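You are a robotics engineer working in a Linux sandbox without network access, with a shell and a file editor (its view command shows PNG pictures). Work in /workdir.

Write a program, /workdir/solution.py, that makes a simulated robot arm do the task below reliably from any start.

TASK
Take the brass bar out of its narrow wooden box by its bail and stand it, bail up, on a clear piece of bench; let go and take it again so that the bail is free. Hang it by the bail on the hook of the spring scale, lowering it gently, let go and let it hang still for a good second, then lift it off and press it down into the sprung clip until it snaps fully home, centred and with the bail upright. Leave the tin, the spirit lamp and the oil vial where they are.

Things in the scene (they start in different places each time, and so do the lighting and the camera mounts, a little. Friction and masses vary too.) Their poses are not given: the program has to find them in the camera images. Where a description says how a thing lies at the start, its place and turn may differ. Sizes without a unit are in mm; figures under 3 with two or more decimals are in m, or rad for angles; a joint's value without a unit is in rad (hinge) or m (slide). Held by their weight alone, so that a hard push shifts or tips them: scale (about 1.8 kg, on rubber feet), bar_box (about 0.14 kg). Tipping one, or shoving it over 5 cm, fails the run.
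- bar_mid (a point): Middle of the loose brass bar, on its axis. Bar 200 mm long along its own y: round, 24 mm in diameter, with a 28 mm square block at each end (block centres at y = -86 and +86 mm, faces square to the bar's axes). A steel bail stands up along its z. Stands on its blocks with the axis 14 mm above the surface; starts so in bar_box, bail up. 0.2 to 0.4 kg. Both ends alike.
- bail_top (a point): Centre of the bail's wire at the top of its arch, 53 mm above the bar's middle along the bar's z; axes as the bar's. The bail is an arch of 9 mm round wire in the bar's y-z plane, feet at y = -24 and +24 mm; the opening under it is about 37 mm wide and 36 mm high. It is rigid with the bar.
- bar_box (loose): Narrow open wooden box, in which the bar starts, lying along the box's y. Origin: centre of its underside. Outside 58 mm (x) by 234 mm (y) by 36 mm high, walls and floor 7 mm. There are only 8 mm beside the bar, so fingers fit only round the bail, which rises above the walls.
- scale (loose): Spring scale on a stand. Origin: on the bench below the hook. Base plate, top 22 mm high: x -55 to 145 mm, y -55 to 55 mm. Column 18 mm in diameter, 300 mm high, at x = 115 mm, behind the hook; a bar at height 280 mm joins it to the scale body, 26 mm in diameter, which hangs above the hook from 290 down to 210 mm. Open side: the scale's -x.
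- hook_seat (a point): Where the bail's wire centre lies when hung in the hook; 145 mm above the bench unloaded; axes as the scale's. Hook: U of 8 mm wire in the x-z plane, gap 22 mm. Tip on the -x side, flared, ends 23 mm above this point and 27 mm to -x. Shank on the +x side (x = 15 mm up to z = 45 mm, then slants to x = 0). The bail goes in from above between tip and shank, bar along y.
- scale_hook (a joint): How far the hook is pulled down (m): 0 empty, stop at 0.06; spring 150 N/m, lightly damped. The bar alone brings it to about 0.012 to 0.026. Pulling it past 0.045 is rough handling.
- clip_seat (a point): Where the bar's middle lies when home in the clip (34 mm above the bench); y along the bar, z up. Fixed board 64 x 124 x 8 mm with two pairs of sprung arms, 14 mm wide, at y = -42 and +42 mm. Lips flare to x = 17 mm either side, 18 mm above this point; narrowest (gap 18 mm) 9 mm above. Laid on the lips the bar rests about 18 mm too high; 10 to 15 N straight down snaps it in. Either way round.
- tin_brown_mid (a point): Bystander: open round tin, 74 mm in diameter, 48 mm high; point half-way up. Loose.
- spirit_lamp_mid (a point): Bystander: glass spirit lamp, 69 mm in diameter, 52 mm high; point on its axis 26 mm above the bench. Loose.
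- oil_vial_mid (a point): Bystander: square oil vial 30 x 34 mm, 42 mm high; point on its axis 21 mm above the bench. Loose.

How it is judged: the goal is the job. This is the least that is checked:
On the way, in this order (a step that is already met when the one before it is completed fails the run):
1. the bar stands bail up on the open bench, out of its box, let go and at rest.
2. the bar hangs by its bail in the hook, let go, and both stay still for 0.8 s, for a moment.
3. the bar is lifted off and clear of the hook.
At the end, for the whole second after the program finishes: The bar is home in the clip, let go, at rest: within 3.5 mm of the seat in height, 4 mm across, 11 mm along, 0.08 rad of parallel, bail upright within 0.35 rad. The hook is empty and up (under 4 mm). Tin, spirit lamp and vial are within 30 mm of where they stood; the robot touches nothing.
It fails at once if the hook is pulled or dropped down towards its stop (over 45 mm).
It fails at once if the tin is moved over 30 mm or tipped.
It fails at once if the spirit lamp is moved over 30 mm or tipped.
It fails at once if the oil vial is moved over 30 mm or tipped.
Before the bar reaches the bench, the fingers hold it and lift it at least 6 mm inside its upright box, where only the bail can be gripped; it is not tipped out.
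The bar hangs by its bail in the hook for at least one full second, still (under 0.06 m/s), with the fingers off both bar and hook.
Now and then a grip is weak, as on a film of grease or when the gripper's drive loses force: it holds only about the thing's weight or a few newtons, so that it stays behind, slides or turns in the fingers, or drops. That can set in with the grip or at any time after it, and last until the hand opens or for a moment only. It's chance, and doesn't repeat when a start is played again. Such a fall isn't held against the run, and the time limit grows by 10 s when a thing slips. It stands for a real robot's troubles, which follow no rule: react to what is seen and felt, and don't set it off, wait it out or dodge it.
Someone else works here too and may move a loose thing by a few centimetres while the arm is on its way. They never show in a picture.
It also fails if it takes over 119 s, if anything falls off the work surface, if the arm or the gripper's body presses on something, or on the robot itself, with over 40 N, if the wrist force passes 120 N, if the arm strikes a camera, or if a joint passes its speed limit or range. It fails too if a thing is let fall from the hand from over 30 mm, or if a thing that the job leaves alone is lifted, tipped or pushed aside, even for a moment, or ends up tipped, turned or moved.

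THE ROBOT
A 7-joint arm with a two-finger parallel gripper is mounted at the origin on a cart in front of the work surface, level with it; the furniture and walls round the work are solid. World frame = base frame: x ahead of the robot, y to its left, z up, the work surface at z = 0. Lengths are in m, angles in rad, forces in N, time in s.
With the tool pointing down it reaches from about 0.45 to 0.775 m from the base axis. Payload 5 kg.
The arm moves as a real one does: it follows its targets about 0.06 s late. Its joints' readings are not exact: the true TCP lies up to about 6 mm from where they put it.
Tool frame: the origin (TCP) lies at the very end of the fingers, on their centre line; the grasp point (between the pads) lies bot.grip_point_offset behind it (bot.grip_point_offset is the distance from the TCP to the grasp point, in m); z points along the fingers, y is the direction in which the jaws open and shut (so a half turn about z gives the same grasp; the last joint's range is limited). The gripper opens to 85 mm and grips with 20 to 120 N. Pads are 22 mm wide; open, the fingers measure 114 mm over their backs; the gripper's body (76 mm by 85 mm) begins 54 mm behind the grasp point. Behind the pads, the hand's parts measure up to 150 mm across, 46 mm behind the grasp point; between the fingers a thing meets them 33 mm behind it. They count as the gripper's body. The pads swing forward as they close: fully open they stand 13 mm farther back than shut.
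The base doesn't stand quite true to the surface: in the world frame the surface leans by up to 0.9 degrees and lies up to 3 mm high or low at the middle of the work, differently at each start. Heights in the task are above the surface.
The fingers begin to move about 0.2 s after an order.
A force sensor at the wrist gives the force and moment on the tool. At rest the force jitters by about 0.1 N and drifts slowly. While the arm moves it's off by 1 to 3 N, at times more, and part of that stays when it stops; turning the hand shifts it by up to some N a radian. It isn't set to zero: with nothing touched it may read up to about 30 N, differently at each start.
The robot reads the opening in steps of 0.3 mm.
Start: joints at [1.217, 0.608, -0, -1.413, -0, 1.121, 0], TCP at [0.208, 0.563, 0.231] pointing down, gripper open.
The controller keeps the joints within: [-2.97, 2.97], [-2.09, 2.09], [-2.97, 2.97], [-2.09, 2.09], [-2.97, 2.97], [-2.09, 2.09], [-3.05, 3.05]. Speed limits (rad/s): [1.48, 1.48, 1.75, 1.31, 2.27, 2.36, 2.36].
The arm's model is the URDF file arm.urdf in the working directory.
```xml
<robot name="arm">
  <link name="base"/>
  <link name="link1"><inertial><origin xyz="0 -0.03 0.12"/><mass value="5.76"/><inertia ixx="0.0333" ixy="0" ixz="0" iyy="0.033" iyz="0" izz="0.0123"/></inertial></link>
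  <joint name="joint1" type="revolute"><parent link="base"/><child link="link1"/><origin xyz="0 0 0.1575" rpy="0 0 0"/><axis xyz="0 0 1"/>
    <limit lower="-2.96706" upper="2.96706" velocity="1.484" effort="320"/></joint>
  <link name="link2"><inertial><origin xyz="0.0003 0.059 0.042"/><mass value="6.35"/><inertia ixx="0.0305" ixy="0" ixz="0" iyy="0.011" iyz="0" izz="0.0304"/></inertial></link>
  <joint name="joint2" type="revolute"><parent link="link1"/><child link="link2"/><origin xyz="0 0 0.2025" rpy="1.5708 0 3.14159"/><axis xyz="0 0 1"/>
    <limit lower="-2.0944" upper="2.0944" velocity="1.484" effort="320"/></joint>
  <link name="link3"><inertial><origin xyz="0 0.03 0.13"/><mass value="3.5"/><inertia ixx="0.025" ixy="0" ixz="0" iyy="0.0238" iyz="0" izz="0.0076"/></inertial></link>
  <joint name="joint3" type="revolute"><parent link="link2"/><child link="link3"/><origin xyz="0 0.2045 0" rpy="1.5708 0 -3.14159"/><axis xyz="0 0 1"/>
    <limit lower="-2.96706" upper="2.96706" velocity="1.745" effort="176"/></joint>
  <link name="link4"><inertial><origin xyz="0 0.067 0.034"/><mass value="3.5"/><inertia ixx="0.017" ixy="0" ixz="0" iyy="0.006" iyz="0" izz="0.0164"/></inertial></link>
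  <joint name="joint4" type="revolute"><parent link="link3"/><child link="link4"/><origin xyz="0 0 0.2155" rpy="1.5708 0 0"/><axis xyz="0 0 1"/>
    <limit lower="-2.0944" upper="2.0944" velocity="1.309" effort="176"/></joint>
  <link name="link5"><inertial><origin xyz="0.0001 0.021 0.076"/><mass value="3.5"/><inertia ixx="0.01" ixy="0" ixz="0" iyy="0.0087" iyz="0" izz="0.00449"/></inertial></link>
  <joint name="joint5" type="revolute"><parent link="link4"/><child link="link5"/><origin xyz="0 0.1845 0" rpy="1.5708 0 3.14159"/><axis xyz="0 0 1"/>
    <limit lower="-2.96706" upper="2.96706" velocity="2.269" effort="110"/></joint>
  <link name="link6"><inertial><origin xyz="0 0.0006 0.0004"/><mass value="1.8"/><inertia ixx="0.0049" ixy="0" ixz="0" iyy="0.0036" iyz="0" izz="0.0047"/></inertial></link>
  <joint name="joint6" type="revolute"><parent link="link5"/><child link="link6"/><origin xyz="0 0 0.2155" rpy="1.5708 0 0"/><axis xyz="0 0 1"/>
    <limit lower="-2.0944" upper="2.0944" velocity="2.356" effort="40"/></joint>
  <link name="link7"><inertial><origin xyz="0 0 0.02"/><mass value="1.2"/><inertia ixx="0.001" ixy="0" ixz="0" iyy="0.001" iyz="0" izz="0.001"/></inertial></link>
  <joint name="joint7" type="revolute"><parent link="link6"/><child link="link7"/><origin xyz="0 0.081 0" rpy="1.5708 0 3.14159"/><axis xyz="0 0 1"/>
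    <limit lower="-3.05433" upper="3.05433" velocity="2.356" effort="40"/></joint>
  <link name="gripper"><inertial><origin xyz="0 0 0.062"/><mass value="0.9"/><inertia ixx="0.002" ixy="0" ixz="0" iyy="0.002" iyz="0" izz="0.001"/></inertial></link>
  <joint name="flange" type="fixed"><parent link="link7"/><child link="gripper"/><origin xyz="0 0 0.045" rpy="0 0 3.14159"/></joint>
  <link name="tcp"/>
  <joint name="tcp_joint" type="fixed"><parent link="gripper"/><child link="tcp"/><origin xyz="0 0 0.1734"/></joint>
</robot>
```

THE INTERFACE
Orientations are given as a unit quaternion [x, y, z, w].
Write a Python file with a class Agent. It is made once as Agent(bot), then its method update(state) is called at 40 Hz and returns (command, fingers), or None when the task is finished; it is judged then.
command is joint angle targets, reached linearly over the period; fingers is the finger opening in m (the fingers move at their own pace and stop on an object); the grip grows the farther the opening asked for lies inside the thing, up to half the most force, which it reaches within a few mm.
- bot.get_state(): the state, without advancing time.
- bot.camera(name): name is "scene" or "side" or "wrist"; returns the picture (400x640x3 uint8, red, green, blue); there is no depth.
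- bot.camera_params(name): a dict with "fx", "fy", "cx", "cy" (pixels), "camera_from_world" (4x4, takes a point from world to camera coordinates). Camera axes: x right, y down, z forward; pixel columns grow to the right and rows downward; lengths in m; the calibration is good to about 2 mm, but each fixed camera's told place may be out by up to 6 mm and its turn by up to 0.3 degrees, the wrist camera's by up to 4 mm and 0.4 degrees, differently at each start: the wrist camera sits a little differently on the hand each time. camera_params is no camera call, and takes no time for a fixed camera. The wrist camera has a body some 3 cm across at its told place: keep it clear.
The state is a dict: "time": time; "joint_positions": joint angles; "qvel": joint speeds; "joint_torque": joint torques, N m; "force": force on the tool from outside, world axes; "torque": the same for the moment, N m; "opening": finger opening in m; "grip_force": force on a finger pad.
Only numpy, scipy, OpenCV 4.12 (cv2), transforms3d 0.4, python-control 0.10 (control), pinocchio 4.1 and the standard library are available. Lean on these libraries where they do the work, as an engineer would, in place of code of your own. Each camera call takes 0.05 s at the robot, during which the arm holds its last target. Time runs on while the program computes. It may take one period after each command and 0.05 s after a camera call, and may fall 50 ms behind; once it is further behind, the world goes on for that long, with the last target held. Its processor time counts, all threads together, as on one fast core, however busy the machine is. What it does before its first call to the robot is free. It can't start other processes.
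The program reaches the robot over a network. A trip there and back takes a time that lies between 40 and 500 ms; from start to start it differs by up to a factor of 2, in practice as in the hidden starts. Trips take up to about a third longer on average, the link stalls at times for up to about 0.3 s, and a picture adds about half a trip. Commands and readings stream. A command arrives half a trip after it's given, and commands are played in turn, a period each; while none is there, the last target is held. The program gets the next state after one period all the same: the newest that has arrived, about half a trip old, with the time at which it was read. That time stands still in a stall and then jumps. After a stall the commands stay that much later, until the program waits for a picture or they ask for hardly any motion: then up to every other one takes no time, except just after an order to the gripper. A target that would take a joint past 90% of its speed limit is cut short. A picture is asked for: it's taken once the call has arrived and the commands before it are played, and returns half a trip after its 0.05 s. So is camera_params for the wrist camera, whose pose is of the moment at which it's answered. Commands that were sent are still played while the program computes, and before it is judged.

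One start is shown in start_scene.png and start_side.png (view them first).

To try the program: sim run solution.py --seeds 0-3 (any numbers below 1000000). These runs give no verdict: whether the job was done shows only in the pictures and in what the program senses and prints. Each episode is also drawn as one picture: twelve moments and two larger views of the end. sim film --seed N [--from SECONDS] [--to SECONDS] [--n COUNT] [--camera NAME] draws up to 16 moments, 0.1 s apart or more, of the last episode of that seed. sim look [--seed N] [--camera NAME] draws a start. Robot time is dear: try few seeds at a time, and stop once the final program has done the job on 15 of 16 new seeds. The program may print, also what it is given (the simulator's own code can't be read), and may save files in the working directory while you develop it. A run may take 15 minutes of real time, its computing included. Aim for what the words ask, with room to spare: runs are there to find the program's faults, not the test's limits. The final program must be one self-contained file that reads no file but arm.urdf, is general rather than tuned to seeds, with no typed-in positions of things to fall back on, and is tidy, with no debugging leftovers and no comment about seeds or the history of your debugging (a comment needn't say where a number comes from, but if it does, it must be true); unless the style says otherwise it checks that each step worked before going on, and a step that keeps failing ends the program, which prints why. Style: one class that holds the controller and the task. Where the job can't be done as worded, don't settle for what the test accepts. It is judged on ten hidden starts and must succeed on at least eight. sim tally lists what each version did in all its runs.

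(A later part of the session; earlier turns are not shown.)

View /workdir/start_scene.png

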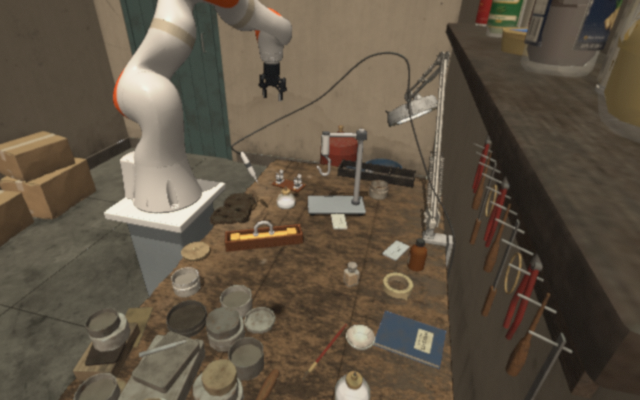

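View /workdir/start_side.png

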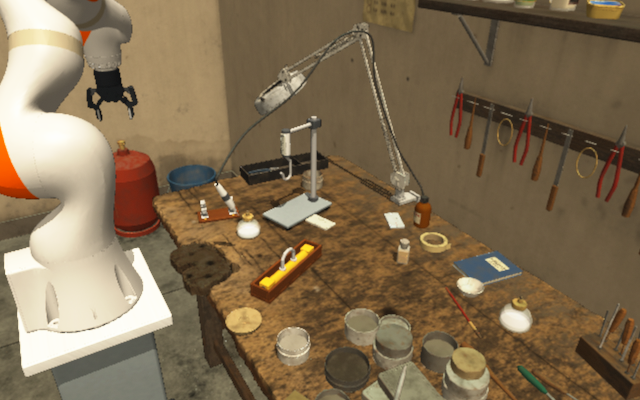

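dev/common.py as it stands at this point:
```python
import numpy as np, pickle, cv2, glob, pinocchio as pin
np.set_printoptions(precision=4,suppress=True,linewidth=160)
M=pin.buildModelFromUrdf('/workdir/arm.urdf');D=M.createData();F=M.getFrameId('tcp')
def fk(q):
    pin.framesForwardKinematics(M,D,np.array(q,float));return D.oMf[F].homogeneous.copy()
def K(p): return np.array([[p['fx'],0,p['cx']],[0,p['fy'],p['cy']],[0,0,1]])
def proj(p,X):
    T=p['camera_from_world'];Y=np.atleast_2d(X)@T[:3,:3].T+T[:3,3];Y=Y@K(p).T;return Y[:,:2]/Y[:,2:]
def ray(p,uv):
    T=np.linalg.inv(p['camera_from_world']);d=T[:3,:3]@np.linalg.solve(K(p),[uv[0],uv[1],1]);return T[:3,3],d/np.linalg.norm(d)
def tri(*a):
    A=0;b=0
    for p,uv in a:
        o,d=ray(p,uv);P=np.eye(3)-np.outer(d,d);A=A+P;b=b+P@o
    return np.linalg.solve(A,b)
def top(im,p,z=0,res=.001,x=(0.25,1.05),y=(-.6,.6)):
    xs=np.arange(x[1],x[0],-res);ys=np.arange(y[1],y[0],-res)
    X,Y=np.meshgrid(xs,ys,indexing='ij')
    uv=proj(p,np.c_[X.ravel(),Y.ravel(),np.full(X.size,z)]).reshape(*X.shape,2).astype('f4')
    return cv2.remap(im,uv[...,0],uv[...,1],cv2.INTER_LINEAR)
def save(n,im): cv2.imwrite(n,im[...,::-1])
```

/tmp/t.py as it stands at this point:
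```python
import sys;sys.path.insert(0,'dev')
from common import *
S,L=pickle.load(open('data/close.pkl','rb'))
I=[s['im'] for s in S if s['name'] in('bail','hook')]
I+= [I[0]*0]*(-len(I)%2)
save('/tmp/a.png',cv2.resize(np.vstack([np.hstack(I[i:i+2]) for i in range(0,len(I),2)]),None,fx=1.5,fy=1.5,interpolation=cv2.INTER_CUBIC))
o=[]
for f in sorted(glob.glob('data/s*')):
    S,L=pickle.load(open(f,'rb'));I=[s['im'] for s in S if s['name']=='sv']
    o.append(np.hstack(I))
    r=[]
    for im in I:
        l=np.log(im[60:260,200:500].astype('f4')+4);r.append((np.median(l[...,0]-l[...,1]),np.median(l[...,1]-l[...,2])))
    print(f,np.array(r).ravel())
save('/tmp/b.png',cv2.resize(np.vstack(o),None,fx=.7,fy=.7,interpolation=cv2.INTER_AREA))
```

```bash
cd /workdir; cat > dev/vis.py <<'E'
from types import SimpleNamespace
import cv2
import numpy as np
import pinocchio as pin
from scipy.spatial.transform import Rotation
inv=np.linalg.inv
MM=1e-3
BRASS, WOOD, STEEL, PLATE, RUBBER, HIDDEN = range(1, 7)

def frame(xyz=(0, 0, 0), rotvec=(0, 0, 0)):
    T = np.eye(4)
    T[:3, :3] = pin.exp3(np.asarray(rotvec, float))
    T[:3, 3] = xyz
    return T

def apply(T, points):
    return np.asarray(points) @ T[:3, :3].T + T[:3, 3]

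def ramp(x, zero, one):
    return np.clip((x - zero) / (one - zero), 0, 1)

def box(xs, ys, zs):
    return np.array([(x, y, z) for x in xs for y in ys for z in zs]) * MM

def rod(a, b, radius):
    a, b = np.array(a, float), np.array(b, float)
    across = np.linalg.svd((b - a)[None])[2][1:]
    turn = np.linspace(0, 2 * np.pi, 24, endpoint=False)
    ring = radius * np.c_[np.cos(turn), np.sin(turn)] @ across
    return np.vstack([a + ring, b + ring]) * MM

def wire(points, radius):
    ball = radius * Rotation.create_group("I").apply([0.25, 0.12, 0.961])
    return [np.vstack([rod(a, b, radius), (a + ball) * MM, (b + ball) * MM])
            for a, b in zip(points, points[1:])]

def made_of(material, solids):
    return [(material, s) for s in solids]

BAIL_LINE = np.array([(0, -24, 14)] + [(0, -24 * np.cos(a), 29 + 24 * np.sin(a)) for a in np.linspace(0, np.pi, 9)] + [(0, 24, 14)])
HOOK_LINE = np.array([(0, 0, 212), (15, 0, 190)] + [(15 * np.cos(a), 0, 151.5 - 15 * np.sin(a)) for a in np.linspace(0, np.pi, 7)] + [(-27, 0, 168)])
BAR = (made_of(BRASS, [rod((0, -72, 0), (0, 72, 0), 12)] + [box((-14, 14), (72 * s, 100 * s), (-14, 14)) for s in (-1, 1)])
       + made_of(HIDDEN, [rod((0, y, 9), (0, y, 16), 8) for y in (-24, 24)])
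       + made_of(STEEL, wire(BAIL_LINE, 4.5)))
STAND = (made_of(PLATE, [box((-55, 145), (-55, 55), (14, 22))])
         + made_of(HIDDEN, [rod((115, 0, 22), (115, 0, 36), 15)])
         + made_of(STEEL, [rod((115, 0, z), (115, 0, z + 57), 9) for z in (36, 93, 150, 207)]))
HOOK = made_of(STEEL, wire(HOOK_LINE, 4))
SCALE_HEAD = made_of(HIDDEN, [rod((0, 0, 208), (0, 0, 292), 15), rod((0, 0, 280), (115, 0, 280), 9), box((100, 130), (-15, 15), (262, 302))])
SCALE = STAND + HOOK + SCALE_HEAD
CLIP = (made_of(WOOD, [box((-32, 32), (-62, 62), (-34, -26))])
        + made_of(HIDDEN, [box((-20, 20), (33 * s, 51 * s), (-26, 19)) for s in (-1, 1)]))

def pad_setback(opening):
    return 0.013 * (opening / 0.085) ** 2

def pads(opening):
    y, z = opening / MM / 2, -pad_setback(opening) / MM
    return made_of(RUBBER, [box((-11, 11), (s * y, s * (y + 1.5)), (z - 37, z)) for s in (-1, 1)])

def fingers(opening):
    y, z = opening / MM / 2, -pad_setback(opening) / MM
    solids = [box((-40, 40), (-45, 45), (-95, -72))]
    for s in (-1, 1):
        solids += [box((-12, 12), (s * (y - .5), s * (y + 15)), (z - 45, z + 1)),
                   np.vstack([box((-20, 20), (s * y, s * (y + 32)), (z - 42,)), box((-20, 20), (s * 5, s * 72), (-80,))])]
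    return made_of(HIDDEN, solids)

class V:
    def make_view(self, image, tool, opening):
        rgb = image.astype(np.float32)
        log = np.log(cv2.GaussianBlur(rgb, (0, 0), 0.7) + 4)
        red, yellow = log[..., 0] - log[..., 1], log[..., 1] - log[..., 2]
        grey = ramp(red + yellow, 0.34, 0.14)
        likeness = {BRASS: ramp(yellow - red, 0.15, 0.33), WOOD: ramp(red, 0.28, 0.39),
                    STEEL: grey, PLATE: grey, RUBBER: ramp(rgb[..., 1], 80, 45)}
        return SimpleNamespace(rgb=rgb, likeness=likeness, tool=tool, opening=opening, cover=[])

    def project(self, view, points):
        p = apply(inv(view.tool @ self.mount), points)
        return p[..., :2] / np.maximum(p[..., 2:], 1e-3) * self.focal + self.centre, p[..., 2]

    def draw(self, view, parts, pose, labels):
        """Paints the parts in order; returns their outlines as (material, corners, pixels)."""
        outlines = []
        to_camera = inv(view.tool @ self.mount) @ pose
        for material, solid in parts:
            p = apply(to_camera, solid)
            if p[:, 2].min() < 0.01:
                continue
            pixels = p[:, :2] / p[:, 2:] * self.focal + self.centre
            hull = cv2.convexHull(pixels.astype(np.float32), returnPoints=False).ravel()
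            cv2.fillConvexPoly(labels, np.rint(pixels[hull] * 16).astype(np.int32), material, shift=4)
            outlines.append((material, solid[hull], pixels[hull]))
        return outlines

    def covered(self, view):
        mask = np.zeros(view.rgb.shape[:2], np.uint8)
        for parts, pose in view.cover + [(fingers(view.opening), view.tool)]:
            self.draw(view, parts, pose, mask)
        return cv2.dilate(mask, np.ones((7, 7), np.uint8)) > 0

    def contour(self, view, parts, pose, covered):
        labels = np.zeros(view.rgb.shape[:2], np.uint8)
        rows = [np.zeros((0, 8))]
        for material, corners, pixels in self.draw(view, parts, pose, labels):
            if material == HIDDEN:
                continue
            step = np.roll(pixels, -1, 0) - pixels
            length = np.linalg.norm(step, axis=1) + 1e-9
            ends = np.cumsum(length)
            at = np.arange(1.0, ends[-1], max(3.0, ends[-1] / 200))
            i = np.searchsorted(ends, at)
            share = 1 - ((ends[i] - at) / length[i])[:, None]
            points = corners[i] + share * (np.roll(corners, -1, 0) - corners)[i]
            normals = np.c_[step[i, 1], -step[i, 0]] / length[i, None]
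            rows.append(np.c_[points, self.project(view, apply(pose, points))[0], normals, np.full(len(i), material)])
        rows = np.vstack(rows)
        rows = rows[np.all((rows[:, 3:5] > 5) & (rows[:, 3:5] < np.array(labels.shape[::-1]) - 6), axis=1)]
        labels[covered] = HIDDEN
        inner, outer = (labels[tuple(np.rint(rows[:, 3:5] + d * rows[:, 5:7]).astype(int).T[::-1])] for d in (-2, 2))
        rows = rows[(inner == rows[:, 7]) & (outer != rows[:, 7]) & (outer != HIDDEN)]
        return rows[:, :3], rows[:, 3:5], rows[:, 5:7], rows[:, 7].astype(int)

    def edges(self, view, pixels, normals, materials, reach):
        """How far along its normal each contour point's edge lies (pixels), and how clear it is."""
        offsets = np.arange(-reach - 3, reach + 3.1, 0.5)
        grid = (pixels[:, None] + offsets[:, None] * normals[:, None]).astype(np.float32)
        like = np.zeros(grid.shape[:2], np.float32)
        for m in set(materials):
            like[materials == m] = cv2.remap(view.likeness[m], grid[materials == m], None, cv2.INTER_LINEAR, borderMode=cv2.BORDER_REPLICATE)
        inside, outside = (like[:, :-12] + like[:, 2:-10]) / 2, (like[:, 12:] + like[:, 10:-2]) / 2
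        rgb = cv2.remap(view.rgb, grid, None, cv2.INTER_LINEAR, borderMode=cv2.BORDER_REPLICATE)
        slope = np.linalg.norm(rgb[:, 2:] - rgb[:, :-2], axis=2)
        offsets = offsets[6:-6]
        change = np.maximum(inside - outside, 0.15 * inside if reach < 4 else 0)
        strength = np.sqrt(slope[:, 5:-5]) * change
        strength *= (slope[:, 5:-5] >= slope[:, 4:-6]) & (slope[:, 5:-5] >= slope[:, 6:-4]) & (slope[:, 5:-5] > 6)
        best = np.argmax(strength * np.exp(-0.5 * (offsets / reach) ** 2), axis=1)
        row = np.arange(len(best))
        a, b, c = (slope[row, best + k] for k in (4, 5, 6))
        peak = np.clip(0.5 * (c - a) / np.maximum(2 * b - a - c, 1e-3), -0.5, 0.5)
        return offsets[best] + 0.5 * peak, ramp(strength[row, best], 0.2, 2.5)

    def fit(self, parts, guess, views, spread, reaches=(10, 6, 4, 2, 2), hand_covers=True):
        pose, bloom = guess, 0.0
        prior = 1 / np.r_[spread, 0.15] ** 2
        covers = [self.covered(v) if hand_covers else np.zeros(v.rgb.shape[:2], bool) for v in views]
        for reach in reaches:
            rows = [np.zeros((0, 10))]
            for view, covered in zip(views, covers):
                points, pixels, normals, materials = self.contour(view, parts, pose, covered)
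                if len(points) == 0:
                    continue
                miss, clear = self.edges(view, pixels, normals, materials, reach)
                to_camera = inv(view.tool @ self.mount) @ pose
                p = apply(to_camera, points)
                n = normals * self.focal / p[:, 2:]
                n = np.c_[n, -np.sum(n * p[:, :2], axis=1) / p[:, 2]] @ to_camera[:3, :3]
                rows.append(np.c_[n, np.cross(points, n), np.ones(len(n)), miss, clear, materials])
            rows = np.vstack(rows)
            J, miss, clear = rows[:, :7], rows[:, 7], rows[:, 8]
            moved = np.r_[pin.log6(inv(guess) @ pose).vector, 0]
            step = np.zeros(7)
            for scale in reach * np.array([1.0, 0.5, 0.3, 0.3]):
                weight = 0.3 * clear / (1 + ((miss - J @ step) / scale) ** 2) ** 2
                step = np.linalg.solve((J.T * weight) @ J + np.diag(prior), (J.T * weight) @ miss - prior * moved)
            pose = pose @ pin.exp6(step[:6]).homogeneous
        matched = (np.abs(miss - J @ step) < 1.0) & (clear > 0.3)
        self.dbg=(step[6],len(matched),{int(m):round(matched[rows[:,9]==m].mean(),2) for m in set(rows[:,9])},np.sqrt(np.diag(inv((J.T * weight) @ J + np.diag(prior))))[:6]*1000)
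        return pose, matched.sum() / max(len(matched), 40)

    def overlay(self,view,parts,pose,f=3,cov=True):
        im=cv2.resize(view.rgb.astype('u1'),None,fx=f,fy=f,interpolation=cv2.INTER_CUBIC)
        c=self.covered(view)&cov
        pts,px,n,m=self.contour(view,parts,pose,c)
        if len(pts):
          miss,cl=self.edges(view,px,n,m,2)
          for p,nn,d,k in zip(px,n,miss,cl):
            cv2.circle(im,tuple(np.rint((p+.5)*f-.5).astype(int).tolist()),1,(0,255,0) if abs(d)<1 and k>.3 else (255,0,0),-1)
        cs,_=cv2.findContours(cv2.resize(c.astype('u1'),None,fx=f,fy=f),cv2.RETR_LIST,cv2.CHAIN_APPROX_SIMPLE);cv2.drawContours(im,cs,-1,(0,0,255),1)
        return im
E
cat > /tmp/t.py <<'E'
import sys;sys.path.insert(0,'dev')
from common import *
from vis import *
import time
def load(f):
    S,L=pickle.load(open(f,'rb'));v=V();p=S[0]['p'];v.focal=np.array([p['fx'],p['fy']]);v.centre=np.array([p['cx'],p['cy']])
    v.mount=inv(fk(S[0]['st']['joint_positions']))@inv(p['camera_from_world'])
    W=[(s['name'],v.make_view(s['im'],fk(s['st']['joint_positions']),s['st']['opening'])) for s in S if s['name'] not in('scene','side')]
    return v,W
def cal(v,W):
    vs=[SimpleNamespace(**{**vars(w),'tool':np.eye(4)}) for n,w in W if n=='sv']
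    T,sc=v.fit(pads(.0849),np.eye(4),vs,[.004]*3+[.003]*3,(14,10,6,3,2,2),False)
    print(T[:3,3]*1000,pin.log3(T[:3,:3])*1000,sc,v.dbg)
    o=v.overlay(vs[0],pads(.0849),T,4,False)[1000:1500,500:1900]
    v.mount=inv(T)@v.mount
    return o
if __name__=='__main__':
  o=[]
  for f in ['data/first.pkl']+sorted(glob.glob('data/s*')):
    v,W=load(f);o.append(cal(v,W))
  v,W=load('data/close.pkl');cal(v,W)
  T=frame((.58,-.11,0));hv=[w for n,w in W if n=='hook']
  t=time.time();T,sc=v.fit(SCALE,T,hv,[.02,.02,.01,.02,.02,.2],(20,14,10,6,4,2,2));print(time.time()-t,T,sc,v.dbg)
  im=[v.overlay(w,SCALE,T,2) for w in hv]
  for w in hv:
    T1,sc=v.fit(SCALE,T,[w],[.02,.02,.01,.02,.02,.2]);print(apply(inv(T)@T1,[0,0,.15])*1000,sc,v.dbg)
  B=frame((.515,.285,.021),(0,0,1.53));bv=[w for n,w in W if n=='bail']
  B,sc=v.fit(BAR,B,bv,[.02,.02,.01,.02,.1,.2],(20,14,10,6,4,2,2));print(B,sc,v.dbg)
  im.append(v.overlay(bv[0],BAR,B,4)[400:1200,600:1880])
  save('/tmp/b.png',np.vstack([np.hstack(im[:2]),np.hstack(im[2:])]))
  r=[]
  for w,P,ax,z0 in [(x,T,0,.22) for x in hv]+[(bv[0],B,1,.07)]:
    X,Z=np.meshgrid(np.arange(-.05,.05,.0002),np.arange(z0,z0-.1,-.0002)[:500]);pts=np.zeros(X.shape+(3,));pts[...,ax]=X;pts[...,2]=Z
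    a=cv2.remap(w.rgb,v.project(w,apply(P,pts))[0].astype('f4'),None,cv2.INTER_CUBIC).clip(0,255).astype('u1')
    l=HOOK_LINE if ax==0 else BAIL_LINE
    cv2.polylines(a,[np.c_[(l[:,ax]+50)*5,(z0*1000-l[:,2])*5].astype(np.int32)],False,(255,0,0));r.append(a)
  save('/tmp/a.png',np.vstack([np.hstack(r),np.pad(o[0],((0,0),(0,600),(0,0)))]))
E
cp /tmp/t.py dev/t1.py; python /tmp/t.py
```

View /tmp/a.png

View /tmp/b.png

```text
[-1.3121  1.6094 -2.9682] [ 2.2799  0.0948 -0.8609] 0.6897590361445783 (np.float64(-0.16942723319059969), 664, {5: np.float64(0.69)}, array([0.1339, 0.0717, 0.1924, 2.0906, 2.8351, 2.2513]))
[-2.0932  0.8664 -1.1224] [-1.6557  0.0595  1.5784] 0.691717791411043 (np.float64(-0.21883562498301054), 652, {5: np.float64(0.69)}, array([0.1371, 0.0713, 0.187 , 2.0844, 2.8493, 2.2472]))
[ 1.1303  0.4697 -3.3861] [0.6466 0.1299 0.1724] 0.6661676646706587 (np.float64(-0.16912178506649503), 668, {5: np.float64(0.67)}, array([0.134 , 0.0707, 0.1853, 2.0749, 2.8332, 2.2579]))
[-0.7372 -2.3322 -2.3211] [ 0.6814  0.2929 -0.1071] 0.6878787878787879 (np.float64(-0.17069249702350403), 660, {5: np.float64(0.69)}, array([0.1388, 0.0722, 0.1909, 2.0696, 2.8326, 2.3205]))
[1.3349 0.3754 1.4565] [ 0.7895  0.0438 -0.8949] 0.6703821656050956 (np.float64(-0.14948396548815748), 628, {5: np.float64(0.67)}, array([0.1416, 0.0725, 0.1941, 2.1467, 2.8571, 2.3111]))
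[ 0.8001  1.578  -4.5514] [ 0.7094  0.0441 -0.2738] 0.6804733727810651 (np.float64(-0.22241319602592138), 676, {5: np.float64(0.68)}, array([0.1331, 0.0676, 0.1766, 2.0303, 2.8291, 2.2175]))
[3.5909 1.2887 0.1939] [-0.9695  0.2454  1.2902] 0.6698113207547169 (np.float64(-0.23049494455918962), 636, {5: np.float64(0.67)}, array([0.1354, 0.0694, 0.1859, 2.1095, 2.8464, 2.2308]))
[ 0.6923 -0.7299 -2.5992] [-0.5913 -0.0775 -0.6809] 0.6762048192771084 (np.float64(-0.19198724080762977), 664, {5: np.float64(0.68)}, array([0.14  , 0.0701, 0.1866, 2.0611, 2.8311, 2.3249]))
[-1.4007  1.6281 -3.0051] [ 0.8111  0.0473 -0.0644] 0.6686746987951807 (np.float64(-0.046834174006611634), 166, {5: np.float64(0.67)}, array([0.2243, 0.1192, 0.3955, 2.6946, 2.9643, 2.7773]))
0.07242727279663086 [[ 0.9997 -0.0202 -0.0098  0.582 ]
 [ 0.02    0.9996 -0.0186 -0.1128]
 [ 0.0101  0.0184  0.9998 -0.0008]
 [ 0.      0.      0.      1.    ]] 0.5878477306002928 (np.float64(-0.15404418780505405), 1366, {3: np.float64(0.57), 4: np.float64(0.61)}, array([0.208 , 0.2778, 0.3586, 1.6637, 1.2008, 1.9312]))
[ -0.5537  -1.4229 148.7587] 0.7642857142857142 (np.float64(-0.003982897477768525), 420, {3: np.float64(0.71), 4: np.float64(0.93)}, array([0.3646, 0.9979, 0.6547, 3.4624, 1.9403, 6.5139]))
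[  0.2149  -0.7978 148.7476] 0.8096192384769539 (np.float64(-0.09370479818209596), 499, {3: np.float64(0.83), 4: np.float64(0.77)}, array([0.2835, 0.4625, 0.5421, 2.2967, 1.635 , 3.0086]))
[  1.371   -0.7324 149.6392] 0.7767653758542141 (np.float64(-0.002600523788747198), 439, {3: np.float64(0.8), 4: np.float64(0.74)}, array([0.3565, 0.3576, 0.5967, 2.2247, 1.3837, 2.4487]))
[[ 0.0458 -0.9989 -0.0021  0.5036]
 [ 0.9978  0.0456  0.0484  0.2846]
 [-0.0482 -0.0043  0.9988 -0.028 ]
 [ 0.      0.      0.      1.    ]] 0.20175438596491227 (np.float64(-0.00037938801391072596), 456, {1: np.float64(0.28), 3: np.float64(0.04)}, array([ 0.7187,  0.8464,  1.5479, 18.1632, 27.4112, 10.771 ]))
```

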